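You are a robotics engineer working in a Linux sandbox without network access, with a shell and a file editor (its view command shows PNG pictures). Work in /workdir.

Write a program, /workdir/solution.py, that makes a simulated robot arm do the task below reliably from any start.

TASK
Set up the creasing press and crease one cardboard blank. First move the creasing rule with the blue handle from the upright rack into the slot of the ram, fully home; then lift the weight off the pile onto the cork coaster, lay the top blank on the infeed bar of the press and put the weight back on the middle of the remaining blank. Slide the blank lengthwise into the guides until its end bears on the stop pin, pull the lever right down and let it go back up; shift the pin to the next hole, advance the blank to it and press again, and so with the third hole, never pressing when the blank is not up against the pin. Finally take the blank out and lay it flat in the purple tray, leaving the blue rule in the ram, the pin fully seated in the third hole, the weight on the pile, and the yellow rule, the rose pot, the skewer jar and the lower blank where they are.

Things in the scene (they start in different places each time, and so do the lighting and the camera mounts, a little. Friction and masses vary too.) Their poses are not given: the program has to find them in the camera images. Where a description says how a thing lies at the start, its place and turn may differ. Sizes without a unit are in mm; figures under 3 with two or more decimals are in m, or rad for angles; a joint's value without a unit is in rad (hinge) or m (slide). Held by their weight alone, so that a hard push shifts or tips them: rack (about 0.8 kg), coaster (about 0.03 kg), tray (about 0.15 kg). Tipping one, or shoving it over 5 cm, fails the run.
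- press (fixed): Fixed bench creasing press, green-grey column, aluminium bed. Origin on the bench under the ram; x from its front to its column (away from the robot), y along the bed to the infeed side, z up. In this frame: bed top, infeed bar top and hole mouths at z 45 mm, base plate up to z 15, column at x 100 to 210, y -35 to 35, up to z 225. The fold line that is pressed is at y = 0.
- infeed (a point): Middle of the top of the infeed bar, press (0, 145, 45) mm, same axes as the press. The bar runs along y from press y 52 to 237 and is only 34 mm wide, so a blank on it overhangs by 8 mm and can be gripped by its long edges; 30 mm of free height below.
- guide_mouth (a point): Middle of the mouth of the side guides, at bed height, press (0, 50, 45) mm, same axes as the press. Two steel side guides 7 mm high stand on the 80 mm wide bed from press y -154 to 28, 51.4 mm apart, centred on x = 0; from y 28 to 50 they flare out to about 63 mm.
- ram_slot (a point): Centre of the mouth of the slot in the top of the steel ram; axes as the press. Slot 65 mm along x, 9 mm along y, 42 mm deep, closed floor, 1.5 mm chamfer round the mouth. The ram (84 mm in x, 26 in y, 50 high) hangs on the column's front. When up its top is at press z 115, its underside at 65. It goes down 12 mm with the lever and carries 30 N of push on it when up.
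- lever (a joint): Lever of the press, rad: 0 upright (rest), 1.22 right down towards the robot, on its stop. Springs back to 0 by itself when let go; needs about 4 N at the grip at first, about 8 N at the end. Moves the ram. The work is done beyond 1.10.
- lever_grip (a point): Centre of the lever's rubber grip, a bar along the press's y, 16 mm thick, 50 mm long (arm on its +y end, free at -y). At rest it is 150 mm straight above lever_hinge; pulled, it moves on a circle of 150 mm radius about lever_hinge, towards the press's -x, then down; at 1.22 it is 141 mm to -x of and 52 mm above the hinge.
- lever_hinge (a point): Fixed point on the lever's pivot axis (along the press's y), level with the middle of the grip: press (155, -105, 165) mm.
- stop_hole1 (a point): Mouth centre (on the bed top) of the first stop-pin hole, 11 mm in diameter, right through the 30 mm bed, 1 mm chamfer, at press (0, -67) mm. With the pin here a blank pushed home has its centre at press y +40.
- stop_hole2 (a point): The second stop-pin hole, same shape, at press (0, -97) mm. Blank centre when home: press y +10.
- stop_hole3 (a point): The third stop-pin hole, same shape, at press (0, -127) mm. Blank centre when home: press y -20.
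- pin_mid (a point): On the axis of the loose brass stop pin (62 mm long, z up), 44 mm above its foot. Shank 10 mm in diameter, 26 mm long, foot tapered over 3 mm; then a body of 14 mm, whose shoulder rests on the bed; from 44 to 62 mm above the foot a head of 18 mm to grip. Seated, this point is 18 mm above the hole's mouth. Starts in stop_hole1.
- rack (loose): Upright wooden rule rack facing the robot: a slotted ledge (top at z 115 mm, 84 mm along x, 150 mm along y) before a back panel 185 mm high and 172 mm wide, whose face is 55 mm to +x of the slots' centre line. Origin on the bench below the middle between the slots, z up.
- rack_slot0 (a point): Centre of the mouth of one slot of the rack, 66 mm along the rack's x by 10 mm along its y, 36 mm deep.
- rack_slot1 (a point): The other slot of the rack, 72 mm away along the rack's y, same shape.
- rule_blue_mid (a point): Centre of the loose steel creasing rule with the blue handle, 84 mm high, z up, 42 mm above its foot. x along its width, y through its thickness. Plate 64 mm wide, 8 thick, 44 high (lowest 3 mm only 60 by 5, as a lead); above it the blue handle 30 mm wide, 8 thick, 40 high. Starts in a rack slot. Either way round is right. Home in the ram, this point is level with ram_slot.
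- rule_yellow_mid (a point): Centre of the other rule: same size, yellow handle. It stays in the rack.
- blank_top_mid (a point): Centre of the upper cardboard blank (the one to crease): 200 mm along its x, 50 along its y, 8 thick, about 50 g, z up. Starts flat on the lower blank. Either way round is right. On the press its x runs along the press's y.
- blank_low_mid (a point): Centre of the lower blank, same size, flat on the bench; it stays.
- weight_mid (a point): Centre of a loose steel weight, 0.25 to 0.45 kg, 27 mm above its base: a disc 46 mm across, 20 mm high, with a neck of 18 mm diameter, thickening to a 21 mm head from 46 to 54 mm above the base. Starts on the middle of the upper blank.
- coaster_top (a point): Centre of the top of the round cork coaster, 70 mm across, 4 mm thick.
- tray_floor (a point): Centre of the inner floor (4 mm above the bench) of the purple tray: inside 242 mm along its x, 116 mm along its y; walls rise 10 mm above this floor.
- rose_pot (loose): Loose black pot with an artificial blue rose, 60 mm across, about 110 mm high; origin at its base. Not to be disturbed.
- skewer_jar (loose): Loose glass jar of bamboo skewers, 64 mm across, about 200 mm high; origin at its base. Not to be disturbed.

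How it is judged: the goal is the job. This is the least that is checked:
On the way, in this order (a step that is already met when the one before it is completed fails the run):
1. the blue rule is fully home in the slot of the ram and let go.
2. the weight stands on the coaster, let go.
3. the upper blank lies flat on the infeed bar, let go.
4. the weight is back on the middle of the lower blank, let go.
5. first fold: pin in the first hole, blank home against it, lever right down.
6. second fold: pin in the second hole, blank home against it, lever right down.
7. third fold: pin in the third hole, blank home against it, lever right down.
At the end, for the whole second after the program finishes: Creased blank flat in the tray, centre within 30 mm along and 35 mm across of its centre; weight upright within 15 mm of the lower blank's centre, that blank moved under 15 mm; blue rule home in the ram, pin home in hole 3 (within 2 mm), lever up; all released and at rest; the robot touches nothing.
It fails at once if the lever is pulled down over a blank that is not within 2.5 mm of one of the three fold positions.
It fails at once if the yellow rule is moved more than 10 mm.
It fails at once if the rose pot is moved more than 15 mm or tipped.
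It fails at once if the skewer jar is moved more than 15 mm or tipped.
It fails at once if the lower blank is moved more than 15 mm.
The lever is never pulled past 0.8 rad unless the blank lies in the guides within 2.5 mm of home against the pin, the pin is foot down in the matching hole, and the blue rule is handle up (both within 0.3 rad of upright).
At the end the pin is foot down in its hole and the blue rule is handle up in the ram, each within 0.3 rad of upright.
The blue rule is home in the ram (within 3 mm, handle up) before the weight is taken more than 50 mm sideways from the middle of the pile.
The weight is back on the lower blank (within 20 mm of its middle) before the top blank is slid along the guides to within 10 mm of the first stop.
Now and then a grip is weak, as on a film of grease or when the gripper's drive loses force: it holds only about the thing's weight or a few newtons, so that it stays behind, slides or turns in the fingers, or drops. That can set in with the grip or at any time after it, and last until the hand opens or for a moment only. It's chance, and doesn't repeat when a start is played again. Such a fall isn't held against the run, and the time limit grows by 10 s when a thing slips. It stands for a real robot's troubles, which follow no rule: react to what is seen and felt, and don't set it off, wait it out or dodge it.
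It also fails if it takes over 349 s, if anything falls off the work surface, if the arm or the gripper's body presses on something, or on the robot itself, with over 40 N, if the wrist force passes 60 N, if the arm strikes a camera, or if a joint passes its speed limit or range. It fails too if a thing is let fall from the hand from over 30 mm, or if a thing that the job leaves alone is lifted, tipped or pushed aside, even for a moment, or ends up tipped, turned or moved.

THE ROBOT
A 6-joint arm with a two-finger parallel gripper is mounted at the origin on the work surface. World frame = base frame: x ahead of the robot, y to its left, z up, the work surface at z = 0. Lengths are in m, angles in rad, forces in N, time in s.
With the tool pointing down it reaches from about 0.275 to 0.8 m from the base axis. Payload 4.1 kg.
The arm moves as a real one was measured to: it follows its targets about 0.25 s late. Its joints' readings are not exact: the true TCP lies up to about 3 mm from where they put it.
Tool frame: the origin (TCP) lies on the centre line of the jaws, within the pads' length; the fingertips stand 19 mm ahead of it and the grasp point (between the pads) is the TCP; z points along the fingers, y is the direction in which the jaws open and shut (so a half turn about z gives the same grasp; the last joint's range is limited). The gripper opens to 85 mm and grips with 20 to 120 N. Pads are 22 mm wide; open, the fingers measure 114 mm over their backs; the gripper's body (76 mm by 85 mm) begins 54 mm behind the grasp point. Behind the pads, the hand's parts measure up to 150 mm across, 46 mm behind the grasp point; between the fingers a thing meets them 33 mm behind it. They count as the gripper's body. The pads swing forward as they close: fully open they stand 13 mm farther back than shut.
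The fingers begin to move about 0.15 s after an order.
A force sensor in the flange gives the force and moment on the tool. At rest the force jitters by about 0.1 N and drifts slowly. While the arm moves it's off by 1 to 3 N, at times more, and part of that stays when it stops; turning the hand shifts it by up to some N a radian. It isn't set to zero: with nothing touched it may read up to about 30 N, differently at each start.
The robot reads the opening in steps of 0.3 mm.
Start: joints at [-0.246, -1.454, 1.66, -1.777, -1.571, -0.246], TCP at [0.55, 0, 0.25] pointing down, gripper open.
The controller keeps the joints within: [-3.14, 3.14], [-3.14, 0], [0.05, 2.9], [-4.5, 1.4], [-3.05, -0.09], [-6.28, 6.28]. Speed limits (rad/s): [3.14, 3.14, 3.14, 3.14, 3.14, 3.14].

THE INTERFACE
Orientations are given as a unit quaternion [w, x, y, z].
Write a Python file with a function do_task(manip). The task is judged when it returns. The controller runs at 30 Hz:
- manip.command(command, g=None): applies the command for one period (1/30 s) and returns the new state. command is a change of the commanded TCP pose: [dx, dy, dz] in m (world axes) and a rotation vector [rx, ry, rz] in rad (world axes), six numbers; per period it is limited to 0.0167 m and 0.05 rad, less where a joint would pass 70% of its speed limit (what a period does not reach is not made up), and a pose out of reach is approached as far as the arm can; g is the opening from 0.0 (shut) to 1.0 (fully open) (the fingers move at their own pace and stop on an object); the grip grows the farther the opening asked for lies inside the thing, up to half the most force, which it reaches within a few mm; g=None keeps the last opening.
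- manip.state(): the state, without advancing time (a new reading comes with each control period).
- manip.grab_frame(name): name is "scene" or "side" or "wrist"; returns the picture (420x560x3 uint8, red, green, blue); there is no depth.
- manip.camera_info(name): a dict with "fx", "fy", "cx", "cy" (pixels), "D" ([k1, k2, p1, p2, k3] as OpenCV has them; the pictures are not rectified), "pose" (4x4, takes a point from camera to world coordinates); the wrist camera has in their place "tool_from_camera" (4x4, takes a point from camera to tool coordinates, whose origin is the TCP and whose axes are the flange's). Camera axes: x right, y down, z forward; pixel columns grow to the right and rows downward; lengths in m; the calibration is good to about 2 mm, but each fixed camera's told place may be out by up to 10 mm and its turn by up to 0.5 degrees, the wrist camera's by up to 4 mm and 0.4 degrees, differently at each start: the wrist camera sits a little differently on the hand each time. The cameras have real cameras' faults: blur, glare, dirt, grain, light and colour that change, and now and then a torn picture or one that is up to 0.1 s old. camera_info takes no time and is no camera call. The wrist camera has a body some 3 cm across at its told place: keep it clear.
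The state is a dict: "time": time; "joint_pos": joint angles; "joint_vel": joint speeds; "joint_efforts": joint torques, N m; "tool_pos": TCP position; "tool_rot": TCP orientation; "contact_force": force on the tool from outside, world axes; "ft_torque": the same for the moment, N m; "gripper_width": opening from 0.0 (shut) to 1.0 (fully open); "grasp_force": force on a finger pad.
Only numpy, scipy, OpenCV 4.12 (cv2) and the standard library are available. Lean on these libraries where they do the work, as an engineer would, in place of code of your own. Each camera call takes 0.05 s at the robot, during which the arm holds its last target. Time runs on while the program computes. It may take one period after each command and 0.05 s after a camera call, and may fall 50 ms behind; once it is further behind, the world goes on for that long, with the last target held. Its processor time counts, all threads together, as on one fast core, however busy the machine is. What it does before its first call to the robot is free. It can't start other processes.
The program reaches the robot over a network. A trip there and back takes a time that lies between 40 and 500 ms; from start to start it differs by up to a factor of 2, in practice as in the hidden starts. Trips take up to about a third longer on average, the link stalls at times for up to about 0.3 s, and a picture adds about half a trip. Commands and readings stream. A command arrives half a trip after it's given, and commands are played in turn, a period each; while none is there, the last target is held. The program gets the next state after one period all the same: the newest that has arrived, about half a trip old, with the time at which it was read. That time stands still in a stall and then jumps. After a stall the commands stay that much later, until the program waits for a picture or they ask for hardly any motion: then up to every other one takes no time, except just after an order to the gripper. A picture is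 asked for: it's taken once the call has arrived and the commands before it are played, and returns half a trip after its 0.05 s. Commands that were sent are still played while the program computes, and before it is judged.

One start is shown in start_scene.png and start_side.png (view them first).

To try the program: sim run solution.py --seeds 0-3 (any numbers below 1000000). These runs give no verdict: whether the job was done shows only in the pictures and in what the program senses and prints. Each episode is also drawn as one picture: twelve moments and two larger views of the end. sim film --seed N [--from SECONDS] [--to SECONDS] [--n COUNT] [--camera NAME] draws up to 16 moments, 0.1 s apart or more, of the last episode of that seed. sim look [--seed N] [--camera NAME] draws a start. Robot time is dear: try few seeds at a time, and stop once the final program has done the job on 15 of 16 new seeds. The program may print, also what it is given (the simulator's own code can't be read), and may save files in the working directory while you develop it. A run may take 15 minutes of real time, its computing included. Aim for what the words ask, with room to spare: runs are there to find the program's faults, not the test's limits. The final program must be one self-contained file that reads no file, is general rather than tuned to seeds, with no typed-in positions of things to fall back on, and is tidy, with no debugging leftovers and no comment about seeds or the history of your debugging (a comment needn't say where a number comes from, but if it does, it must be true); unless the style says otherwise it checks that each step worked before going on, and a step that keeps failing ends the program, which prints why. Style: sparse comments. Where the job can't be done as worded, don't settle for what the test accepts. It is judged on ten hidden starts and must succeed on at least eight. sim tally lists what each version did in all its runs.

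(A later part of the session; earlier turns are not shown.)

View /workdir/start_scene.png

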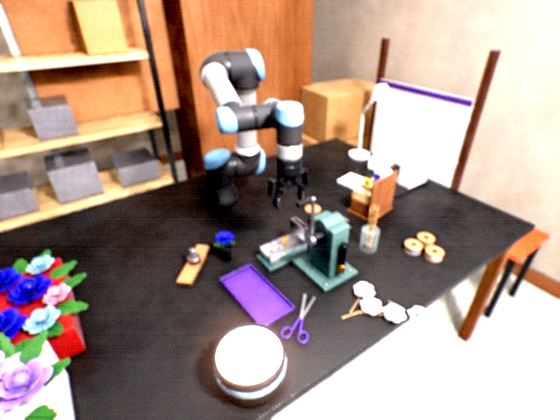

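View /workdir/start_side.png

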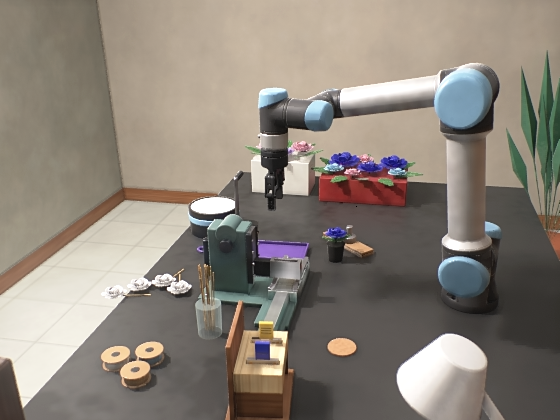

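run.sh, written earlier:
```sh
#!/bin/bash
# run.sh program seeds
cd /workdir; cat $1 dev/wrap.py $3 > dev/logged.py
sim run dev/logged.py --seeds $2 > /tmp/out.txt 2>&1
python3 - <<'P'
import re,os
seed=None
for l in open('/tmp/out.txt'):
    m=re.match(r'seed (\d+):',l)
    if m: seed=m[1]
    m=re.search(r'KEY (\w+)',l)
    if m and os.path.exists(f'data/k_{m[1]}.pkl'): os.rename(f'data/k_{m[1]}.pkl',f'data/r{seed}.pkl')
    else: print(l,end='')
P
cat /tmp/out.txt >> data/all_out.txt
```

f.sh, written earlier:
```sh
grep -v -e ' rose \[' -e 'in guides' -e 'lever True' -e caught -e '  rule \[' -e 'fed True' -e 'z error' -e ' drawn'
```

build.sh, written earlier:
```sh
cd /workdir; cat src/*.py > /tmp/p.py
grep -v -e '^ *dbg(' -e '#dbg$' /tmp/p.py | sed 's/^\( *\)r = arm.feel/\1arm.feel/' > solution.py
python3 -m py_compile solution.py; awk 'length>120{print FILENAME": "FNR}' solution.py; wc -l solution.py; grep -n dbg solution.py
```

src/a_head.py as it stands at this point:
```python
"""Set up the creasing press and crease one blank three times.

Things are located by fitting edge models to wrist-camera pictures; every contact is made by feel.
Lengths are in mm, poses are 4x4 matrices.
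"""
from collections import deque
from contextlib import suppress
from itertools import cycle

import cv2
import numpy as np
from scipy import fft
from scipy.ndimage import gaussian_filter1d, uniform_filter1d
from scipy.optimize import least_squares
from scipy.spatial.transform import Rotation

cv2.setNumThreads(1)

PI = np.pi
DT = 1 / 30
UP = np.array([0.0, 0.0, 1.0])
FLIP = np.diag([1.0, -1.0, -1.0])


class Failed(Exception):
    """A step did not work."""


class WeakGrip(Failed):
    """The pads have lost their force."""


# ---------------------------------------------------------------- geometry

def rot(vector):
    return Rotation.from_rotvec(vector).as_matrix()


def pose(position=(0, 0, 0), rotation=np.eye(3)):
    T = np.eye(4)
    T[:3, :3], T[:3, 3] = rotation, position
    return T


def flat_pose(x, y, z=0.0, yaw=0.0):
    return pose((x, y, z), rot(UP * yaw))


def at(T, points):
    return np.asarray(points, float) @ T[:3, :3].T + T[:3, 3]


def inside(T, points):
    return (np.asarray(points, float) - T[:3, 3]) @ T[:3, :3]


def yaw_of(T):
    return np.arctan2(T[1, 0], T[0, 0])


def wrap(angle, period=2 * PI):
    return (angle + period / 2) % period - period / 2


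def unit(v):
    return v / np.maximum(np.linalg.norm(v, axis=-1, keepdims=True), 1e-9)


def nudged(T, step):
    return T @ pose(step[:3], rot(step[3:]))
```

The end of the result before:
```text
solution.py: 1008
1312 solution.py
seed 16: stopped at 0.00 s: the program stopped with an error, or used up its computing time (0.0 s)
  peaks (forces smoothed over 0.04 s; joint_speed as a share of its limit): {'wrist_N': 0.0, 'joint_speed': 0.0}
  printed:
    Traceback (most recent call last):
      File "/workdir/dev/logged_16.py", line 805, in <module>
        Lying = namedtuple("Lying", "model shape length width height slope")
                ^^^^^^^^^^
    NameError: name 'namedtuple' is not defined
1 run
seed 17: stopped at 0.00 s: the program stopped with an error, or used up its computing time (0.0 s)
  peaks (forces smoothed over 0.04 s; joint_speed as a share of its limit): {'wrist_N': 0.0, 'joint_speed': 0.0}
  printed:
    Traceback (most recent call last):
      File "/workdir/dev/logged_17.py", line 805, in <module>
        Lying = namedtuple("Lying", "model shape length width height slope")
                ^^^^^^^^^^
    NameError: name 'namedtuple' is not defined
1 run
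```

```bash
cd /workdir && sed -i 's/^from collections import deque$/from collections import deque, namedtuple/' src/a_head.py && bash dev/build.sh; cat dev/fn.sh dev/run.sh dev/f.sh; sim tally | tail -30
```

```bash
cd /workdir && cat src/a_head.py src/b_vision.py
```

```bash
cd /workdir && cat src/c_arm.py; sed -n 1,260p src/d_job.py
```

```bash
cd /workdir && sed -n '261,600p' src/d_job.py
```

```bash
cd /workdir && sed -n '601,900p' src/d_job.py
```

```text
solution.py: 1008
1312 solution.py
inj () 
{ 
    ( echo "INJ=$2;STOP='$3';SKIP=$4";
    cat dev/inj.py ) > /tmp/inj$1.py;
    dev/run.sh /tmp/p.py $1 /tmp/inj$1.py | grep -v -e ' tray \[' -e ' press \[' -e ' jar \['
}
#!/bin/bash
# run.sh program seeds
cd /workdir; cat $1 dev/wrap.py $3 > dev/logged_$2.py
sim run dev/logged_$2.py --seeds $2 > /tmp/out_$2.txt 2>&1
python3 - <<P
import re,os
seed=None
for l in open('/tmp/out_$2.txt'):
    m=re.match(r'seed (\d+):',l)
    if m: seed=m[1]
    m=re.search(r'KEY (\w+)',l)
    if m and os.path.exists(f'data/k_{m[1]}.pkl'): os.rename(f'data/k_{m[1]}.pkl',f'data/r{seed}.pkl')
    else: print(l,end='')
P
cat /tmp/out_$2.txt >> data/all_out.txt
grep -v -e ' rose \[' -e 'in guides' -e 'lever True' -e caught -e '  rule \[' -e 'fed True' -e 'z error' -e ' drawn'
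versions 1-5: 15 runs
version 6, dev/logged_2-5.py: 4 runs, on seeds 2-5; peak wrist force 29 N, highest fall 0 mm, largest shift of a thing to be left alone 0 mm
version 7, dev/logged_6.py: 1 runs, on seeds 6; peak wrist force 42 N, highest fall 118 mm, largest shift of a thing to be left alone 0 mm
version 8, dev/logged_7.py: 1 runs, on seeds 7; peak wrist force 16 N, highest fall 120 mm, largest shift of a thing to be left alone 0 mm
version 9, dev/logged_6.py: 1 runs, on seeds 6; peak wrist force 18 N, highest fall 150 mm, largest shift of a thing to be left alone 0 mm
version 10, dev/logged_8.py: 1 runs, on seeds 8; peak wrist force 30 N, highest fall 1 mm, largest shift of a thing to be left alone 0 mm
version 11, dev/logged_6.py: 1 runs, on seeds 6; peak wrist force 18 N, highest fall 136 mm, largest shift of a thing to be left alone 0 mm
version 12, dev/logged_8.py: 1 runs, on seeds 8; peak wrist force 29 N, highest fall 2 mm, largest shift of a thing to be left alone 0 mm
version 13, dev/logged_8-13.py: 6 runs, on seeds 8-13; peak wrist force 30 N, highest fall 0 mm, largest shift of a thing to be left alone 0 mm
version 14, dev/logged_13.py: 2 runs, on seeds 11,13; peak wrist force 28 N, highest fall 0 mm, largest shift of a thing to be left alone 0 mm
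version 15, dev/logged_11,13,0,4,14,15.py: 6 runs, on seeds 0,4,11,13-15; peak wrist force 29 N, highest fall 0 mm, largest shift of a thing to be left alone 0 mm
version 16, dev/logged_16.py: 1 runs, on seeds 16; peak wrist force 0 N, highest fall 0 mm, largest shift of a thing to be left alone 0 mm
version 17, dev/logged_17.py: 1 runs, on seeds 17; peak wrist force 0 N, highest fall 0 mm, largest shift of a thing to be left alone 0 mm
The program as it stands hasn't run.
```

```text
"""Set up the creasing press and crease one blank three times.

Things are located by fitting edge models to wrist-camera pictures; every contact is made by feel.
Lengths are in mm, poses are 4x4 matrices.
"""
from collections import deque, namedtuple
from contextlib import suppress
from itertools import cycle

import cv2
import numpy as np
from scipy import fft
from scipy.ndimage import gaussian_filter1d, uniform_filter1d
from scipy.optimize import least_squares
from scipy.spatial.transform import Rotation

cv2.setNumThreads(1)

PI = np.pi
DT = 1 / 30
UP = np.array([0.0, 0.0, 1.0])
FLIP = np.diag([1.0, -1.0, -1.0])


class Failed(Exception):
    """A step did not work."""


class WeakGrip(Failed):
    """The pads have lost their force."""


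# ---------------------------------------------------------------- geometry

def rot(vector):
    return Rotation.from_rotvec(vector).as_matrix()


def pose(position=(0, 0, 0), rotation=np.eye(3)):
    T = np.eye(4)
    T[:3, :3], T[:3, 3] = rotation, position
    return T


def flat_pose(x, y, z=0.0, yaw=0.0):
    return pose((x, y, z), rot(UP * yaw))


def at(T, points):
    return np.asarray(points, float) @ T[:3, :3].T + T[:3, 3]


def inside(T, points):
    return (np.asarray(points, float) - T[:3, 3]) @ T[:3, :3]


def yaw_of(T):
    return np.arctan2(T[1, 0], T[0, 0])


def wrap(angle, period=2 * PI):
    return (angle + period / 2) % period - period / 2


def unit(v):
    return v / np.maximum(np.linalg.norm(v, axis=-1, keepdims=True), 1e-9)


def nudged(T, step):
    return T @ pose(step[:3], rot(step[3:]))


# ---------------------------------------------------------------- edge models
# A model is a list of parts (shade, sign, edges). Edges has a point and a tangent in each row. The sign is
# +1 if the shade is stronger left of the tangent (inside an outline), -1 if weaker, 0 if it may be either.

def chain(corners, z=None, step=3.0):
    rows = []
    corners = np.array([c if z is None else (*c, z) for c in corners], float)
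    for a, b in zip(corners, corners[1:]):
        n = max(2, int(np.linalg.norm(b - a) / step))
        rows.append(np.c_[a + (np.arange(n)[:, None] + 0.5) / n * (b - a), np.tile(unit(b - a), (n, 1))])
    return np.vstack(rows)


def rectangle(x0, x1, y0, y1, z, step=3.0):
    return chain([(x0, y0), (x1, y0), (x1, y1), (x0, y1), (x0, y0)], z, step)


def circle(x, y, z, radius, n=36):
    a = np.arange(n) * 2 * PI / n
    c, s, o = np.cos(a), np.sin(a), np.zeros(n)
    return np.c_[x + radius * c, y + radius * s, o + z, -s, c, o]


SHADES = {"red": (1, 0, 0), "pale": (0, 0, 1), "grey": (0.3, 0.4, 0.3), "card": (1.5, 0, -0.8), "warm": (1, 0, -1),
          "purple": (0.5, -1, 0.5), "blue": (-0.3, -0.7, 1), "teal": (-2, 2, 0)}
HOLE_Y = (-67, -97, -127)
SLOT_Y = (-36, 36)

BED = [("red", 1, np.vstack([chain([(16.3, 56), (16.3, 237), (-16.3, 237), (-16.3, 56)], 45),
                             chain([(-25, -154), (25, -154)], 45),
                             chain([(-37.7, -20), (-37.7, -154)], 52), chain([(37.7, -154), (37.7, -20)], 52)])),
       ("red", -1, np.vstack([circle(0, y, 45, 5.8, 24) for y in HOLE_Y[1:]]))]
PRESS = BED + [("red", 0, rectangle(-42, 42, -13, 13, 115, 2)), ("red", -1, rectangle(-33.4, 33.4, -5.6, 5.6, 114))]
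RACK = [("grey", 1, chain([(40, 75), (-42, 75), (-42, -75), (40, -75)], 115)),
        ("warm", 1, chain([(65, -82), (65, 82)], 185))]
RACK_SLOTS = [("grey", -1, np.vstack([rectangle(-34, 34, y - 6, y + 6, 118) for y in SLOT_Y]))]
BLANK = [("card", 1, rectangle(-100, 100, -25, 25, 8, 2))]
STRAY_BLANK = BLANK + [("warm", 1, rectangle(-100, 100, -25, 25, 8, 4))]
BLANK_FRONT = [("warm", 1, np.vstack([chain([(100, y), (100, y + 14)], 8, 1) for y in (-24, 10)]))]
BLANK_REAR = [(shade, 1, np.vstack([chain([(-100, y), (-100, y - 6)], 8, 0.5) for y in (24, -18)]))
              for shade in ("card", "warm")]
COASTER = [(shade, 1, circle(0, 0, 4, 35, 60)) for shade in ("card", "warm")]
TRAY = [("purple", 1, rectangle(-124, 124, -61, 61, 14, 4))]
ROSE = [("blue", 1, np.vstack([circle(0, 0, 95, r) for r in (27, 30, 33)]))]
JAR = [(shade, 1, np.vstack([circle(0, 0, z, 31) for z in (3, 80)])) for shade in ("teal", "grey")]
WEIGHT = [("pale", 0, np.vstack([circle(0, 0, 20, 22, 60), circle(0, 0, 54, 9.5, 30)]))]
# Origin at the foot; these are the edges that show when the hand holds the rule or hovers over it.
RULE_EDGE = [("grey", 0, np.vstack([chain([(15, -4, 44), (32, -4, 44), (32, -4, 3)], step=2),
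                                    chain([(15, 4, 44), (32, 4, 44), (32, 4, 3)], step=2),
                                    chain([(32, -3), (32, 3)], 44, 0.3), chain([(32, -3), (32, 3)], 3, 0.6),
                                    chain([(15, -3), (15, 3)], 84, 0.4)])),
             ("blue", 1, np.vstack([chain([(15, -3), (15, 3)], 44, 0.3), chain([(15, 4, 44), (15, 4, 84)], step=2),
                                    chain([(15, 4), (-10, 4)], 84, 2)]))]
PIN_SIDE = [(9, 62), (9, 44), (7, 44), (7, 26), (5, 26), (5, 3), (3, 0)]
SEATED_PIN = [("warm", 1, circle(0, 0, 81, 9, 48))]
OPEN_HOLE = [("red", -1, circle(0, 0, 45, 5.8))]
FALLEN_RULE = [("blue", 1, rectangle(2, 42, -15, 15, 8, 1.5)),
               ("grey", 0, chain([(2, 15), (2, 32), (-42, 32), (-42, -32), (2, -32), (2, -15)], 8, 2))]
FALLEN_PIN = [("warm", 1, chain([(z - 31, r) for r, z in PIN_SIDE] + [(z - 31, -r) for r, z in PIN_SIDE[::-1]]
                                + [(31, 9)], 7, 1.5))]


# ---------------------------------------------------------------- vision

class Camera:
    def __init__(self, info):
        self.focal = np.array([info["fx"], info["fy"]])
        self.centre = np.array([info["cx"], info["cy"]])
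        self.K = np.array([[info["fx"], 0, info["cx"]], [0, info["fy"], info["cy"]], [0, 0, 1]])
        self.D = np.array(info["D"], float)
        self.told = np.array(info["tool_from_camera"], float)
        self.told[:3, 3] *= 1000
        self.mount = self.told


class View:
    """An undistorted wrist picture and the tool pose it was taken from."""

    def __init__(self, camera, picture, tool, opening):
        self.camera, self.tool, self.shades = camera, tool, {}
        median = cv2.medianBlur(picture, 3)
        speck = cv2.absdiff(picture, median).max(axis=2, keepdims=True) > 40
        self.rgb = cv2.undistort(np.where(speck, median, picture), camera.K, camera.D).astype(np.float32)
        free = cv2.undistort(np.full(picture.shape[:2], 255, np.uint8), camera.K, camera.D) // 255
        for x, y0, y1, z0, z1 in finger_boxes(opening):
            corners = [(a, b, c) for a in (-x, x) for b in (y0, y1) for c in (z0, z1)]
            hull = cv2.convexHull(self.project(at(tool, corners)).astype(np.int32))
            cv2.fillConvexPoly(free, hull, 0)
            cv2.polylines(free, [hull], True, 0, 12)
        self.free = cv2.erode(free, np.ones((5, 5), np.uint8), borderValue=0).astype(np.float32)

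    def shade(self, name):
        """A one-channel version of the picture; colour differences are taken relative to brightness."""
        if name not in self.shades:
            image = self.rgb @ np.float32(SHADES[name])
            if np.isclose(sum(SHADES[name]), 0):
                image *= 255 / (self.shade("grey") + 60)
            self.shades[name] = image
        return self.shades[name]

    def eye(self, mount=None):
        return self.tool @ (self.camera.mount if mount is None else mount)

    def project(self, points, mount=None):
        q = inside(self.eye(mount), points)
        return q[..., :2] / np.maximum(q[..., 2:], 1.0) * self.camera.focal + self.camera.centre

    def ignore(self, points):
        cv2.polylines(self.free, [np.rint(self.project(points)).astype(np.int32)], True, 0, 3)

    def rectify(self, image, origin, size, scale):
        """The image as it maps onto the level plane through origin; columns run along x, rows along y."""
        E = np.linalg.inv(self.eye())
        H = self.camera.K @ np.c_[E[:3, 0] * scale, E[:3, 1] * scale, at(E, origin)]
        return cv2.warpPerspective(image, H, size, flags=cv2.INTER_LINEAR | cv2.WARP_INVERSE_MAP)


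def sample(image, pixels):
    return cv2.remap(image, pixels.astype(np.float32), None, cv2.INTER_LINEAR)


def search(views, model, yaws, box, z=0.0, scale=2.5, avoid=()):
    """Best level pose of a model with its origin in box = (x0, x1, y0, y1), and its score (0 to 1)."""
    half = int(max(np.linalg.norm(edges[:, :2], axis=1).max() for _, _, edges in model) / scale) + 2
    corner = np.array([box[0], box[2]]) - half * scale
    size = tuple(cv2.getOptimalDFTSize(int((b - a) / scale) + 2 * half + 1) for a, b in (box[:2], box[2:]))
    layers = []
    for shade, sign, edges in model:
        power = 1 if sign else 2
        for level in np.unique(edges[:, 2]):
            field, count = 0, 0
            for view in views:
                image, free = (view.rectify(i, (*corner, z + level), size, scale)
                               for i in (cv2.GaussianBlur(view.shade(shade), (0, 0), 0.8), view.free))
                image = cv2.GaussianBlur(image, (0, 0), 1.0)
                free = cv2.erode(free, np.ones((5, 5), np.uint8))
                slope = (cv2.Sobel(image, -1, 1, 0) + 1j * cv2.Sobel(image, -1, 0, 1)) / 8
                strength = np.abs(slope) + 1e-6
                field = field + (slope / strength) ** power * (free * strength / (strength + 2))
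                count = count + free
            layers.append((fft.fft2(field / np.maximum(count, 1)), sign or 1, power, edges[edges[:, 2] == level]))
    grid = np.stack(np.meshgrid(np.arange(size[0]), np.arange(size[1])), axis=-1) * scale + corner
    allowed = np.all((grid >= box[::2]) & (grid <= box[1::2]), axis=-1)
    allowed &= np.abs(np.linalg.norm(grid, axis=-1) - 520) < 290
    for solid in avoid:
        allowed &= solid.gap(grid) > 0
    best = -1.0, None
    for yaw in yaws:
        R, total = rot(UP * yaw), 0
        for spectrum, sign, power, edges in layers:
            cells = np.rint(edges[:, :3] @ R.T / scale).astype(int)
            tangent = edges[:, 3:] @ R.T
            template = np.zeros_like(spectrum)
            np.add.at(template, (cells[:, 1], cells[:, 0]), sign * (1j * tangent[:, 0] - tangent[:, 1]) ** power)
            total = total + spectrum * fft.fft2(template).conj()
        score = fft.ifft2(total).real * allowed / sum(len(layer[3]) for layer in layers)
        peak = np.unravel_index(score.argmax(), score.shape)
        if score[peak] > best[0]:
            best = score[peak], flat_pose(*grid[peak], z, yaw)
    return best[1], best[0]


def around(point, radius):
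    return point[0] - radius, point[0] + radius, point[1] - radius, point[1] + radius


def rate(view, model, poses):
    """How well the picture's edges agree with the model in each of the poses (0 to 1)."""
    poses, scores = np.array(poses), []
    for shade, sign, edges in model:
        image = cv2.GaussianBlur(view.shade(shade), (0, 0), 1.2)
        slopes = np.dstack([cv2.Sobel(image, -1, 1, 0), cv2.Sobel(image, -1, 0, 1)]) / 8
        pixels, further = (view.project(points @ poses[:, :3, :3].transpose(0, 2, 1) + poses[:, None, :3, 3])
                           for points in (edges[:, :3], edges[:, :3] + edges[:, 3:]))
        along, slope = unit(further - pixels), sample(slopes, pixels)
        strength = np.linalg.norm(slope, axis=-1)
        across = (unit(slope) * along[..., ::-1]) @ (1, -1)
        scores.append((sign * across if sign else 2 * across ** 2 - 1) * strength / (strength + 3))
    return np.hstack(scores).mean(axis=1)


def match_edges(view, part, T, reach, solids=()):
    """Looks across each visible model edge for a picture edge within reach pixels."""
    shade, sign, edges = part
    points = at(T, edges[:, :3])
    pixels = view.project(points)
    along = unit(view.project(points + edges[:, 3:] @ T[:3, :3].T) - pixels)
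    normals = np.c_[along[:, 1], -along[:, 0]]
    offsets = np.arange(-reach - 1, reach + 1.25, 0.5)
    rays = pixels[:, None] + offsets[:, None] * normals[:, None]
    visible = sample(view.free, rays).min(axis=1) > 0.99
    for solid in solids:
        visible &= ~solid.hides(points, view.eye()[:3, 3])
    profile = sum(sample(view.shade(shade), rays + k * along[:, None]) for k in (-1.5, 0, 1.5)) / 3
    slope = 2 * gaussian_filter1d(profile, 1.4, axis=1, order=1, mode="nearest")
    slope = slope * sign if sign else np.abs(slope)
    left, mid, right = slope[:, :-2], slope[:, 1:-1], slope[:, 2:]
    merit = mid * ((mid >= left) & (mid > right) & (mid > 2.5)) * np.exp(-(offsets[1:-1] / reach) ** 2)
    found = np.flatnonzero(visible & (merit.max(axis=1) > 0))
    k = merit[found].argmax(axis=1)
    a, b, c = left[found, k], mid[found, k], right[found, k]
    shift = offsets[k + 1] + 0.25 * (a - c) / (a - 2 * b + c)
    return view, edges[found, :3], pixels[found] + shift[:, None] * normals[found], normals[found], visible.sum()


def fit(views, model, T, spread, reaches=(6, 4, 2.5), solids=(), mount_spread=(0,) * 6, starts=None):
    """Refines pose T, and the camera's mount with it if mount_spread allows.

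    A spread is the prior deviation of the six pose parameters; zero holds one fixed. starts may give
    each view its own first guess. Returns the pose and the share of visible edges that agree with it.
    """
    camera = views[0].camera
    prior = camera.mount
    spread = np.r_[spread, mount_spread]
    free = np.flatnonzero(spread)

    def unpack(x):
        step = np.zeros(12)
        step[free] = x * spread[free]
        return nudged(T, step[:6]), nudged(prior, step[6:])

    def misfit(x):
        thing, mount = unpack(x)
        return np.concatenate([((view.project(at(thing, points), mount) - pixels) * normals).sum(axis=1)
                               for view, points, pixels, normals, _ in matches])

    def cost(x, width):
        r = misfit(x)
        return np.r_[0.4 * np.sign(r) * width * np.sqrt(np.log1p((r / width) ** 2)), x]

    x = np.zeros(len(free))
    guesses = starts or [T] * len(views)
    for reach in reaches:
        matches = [match_edges(v, part, guess, reach, solids) for v, guess in zip(views, guesses) for part in model]
        x = least_squares(cost, x, method="lm", ftol=1e-4, max_nfev=25 * len(x), args=(reach / 3,)).x
        result, camera.mount = unpack(x)
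        guesses = [result] * len(views)
    visible = max(sum(m[4] for m in matches), 0.3 * sum(len(part[2]) for part in model))
    return result, np.count_nonzero(np.abs(misfit(x)) < 1.5) / visible


# ---------------------------------------------------------------- solids

class Box:
    """An upright box in the frame T; pad widens and rounds its footprint."""

    def __init__(self, T, x0, x1, y0, y1, z0, z1, pad=0):
        self.T, self.low, self.high = T, np.array([x0, y0, z0], float), np.array([x1, y1, z1], float)
        self.pad, self.top = pad, T[2, 3] + z1

    def gap(self, points):
        """Level distance of points from the footprint, negative within it."""
        q = (points[..., :2] - self.T[:2, 3]) @ self.T[:2, :2]
        x, y = np.moveaxis(np.maximum(self.low[:2] - q, q - self.high[:2]), -1, 0)
        return np.hypot(np.maximum(x, 0), np.maximum(y, 0)) + np.minimum(np.maximum(x, y), 0) - self.pad

    def hides(self, points, eye):
        q = inside(self.T, points)
        ray = unit(inside(self.T, eye) - q) + 1e-9
        a, b = (self.low - q) / ray, (self.high - q) / ray
        return np.maximum(np.minimum(a, b).max(axis=1), 3.0) < np.maximum(a, b).min(axis=1)


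def tip_ahead(opening):
    """How far the fingertips stand ahead of the TCP; they swing on a parallelogram."""
    return np.sqrt(57.5 ** 2 - (opening / 2 - 5.5) ** 2) - 38.2


def finger_boxes(opening):
    """Half width in x and the y and z ranges of the fingers' parts, in the tool frame."""
    gap, tip = opening / 2, tip_ahead(opening)
    parts = [(11, gap, gap + 9, tip - 20, tip), (12, gap, gap + 17, tip - 42, tip - 16),
             (19, max(gap - 25, 0), gap + 33, tip - 62, tip - 40), (19, 0, 72, -80, -58)]
    return parts + [(x, -y1, -y0, z0, z1) for x, y0, y1, z0, z1 in parts]
```

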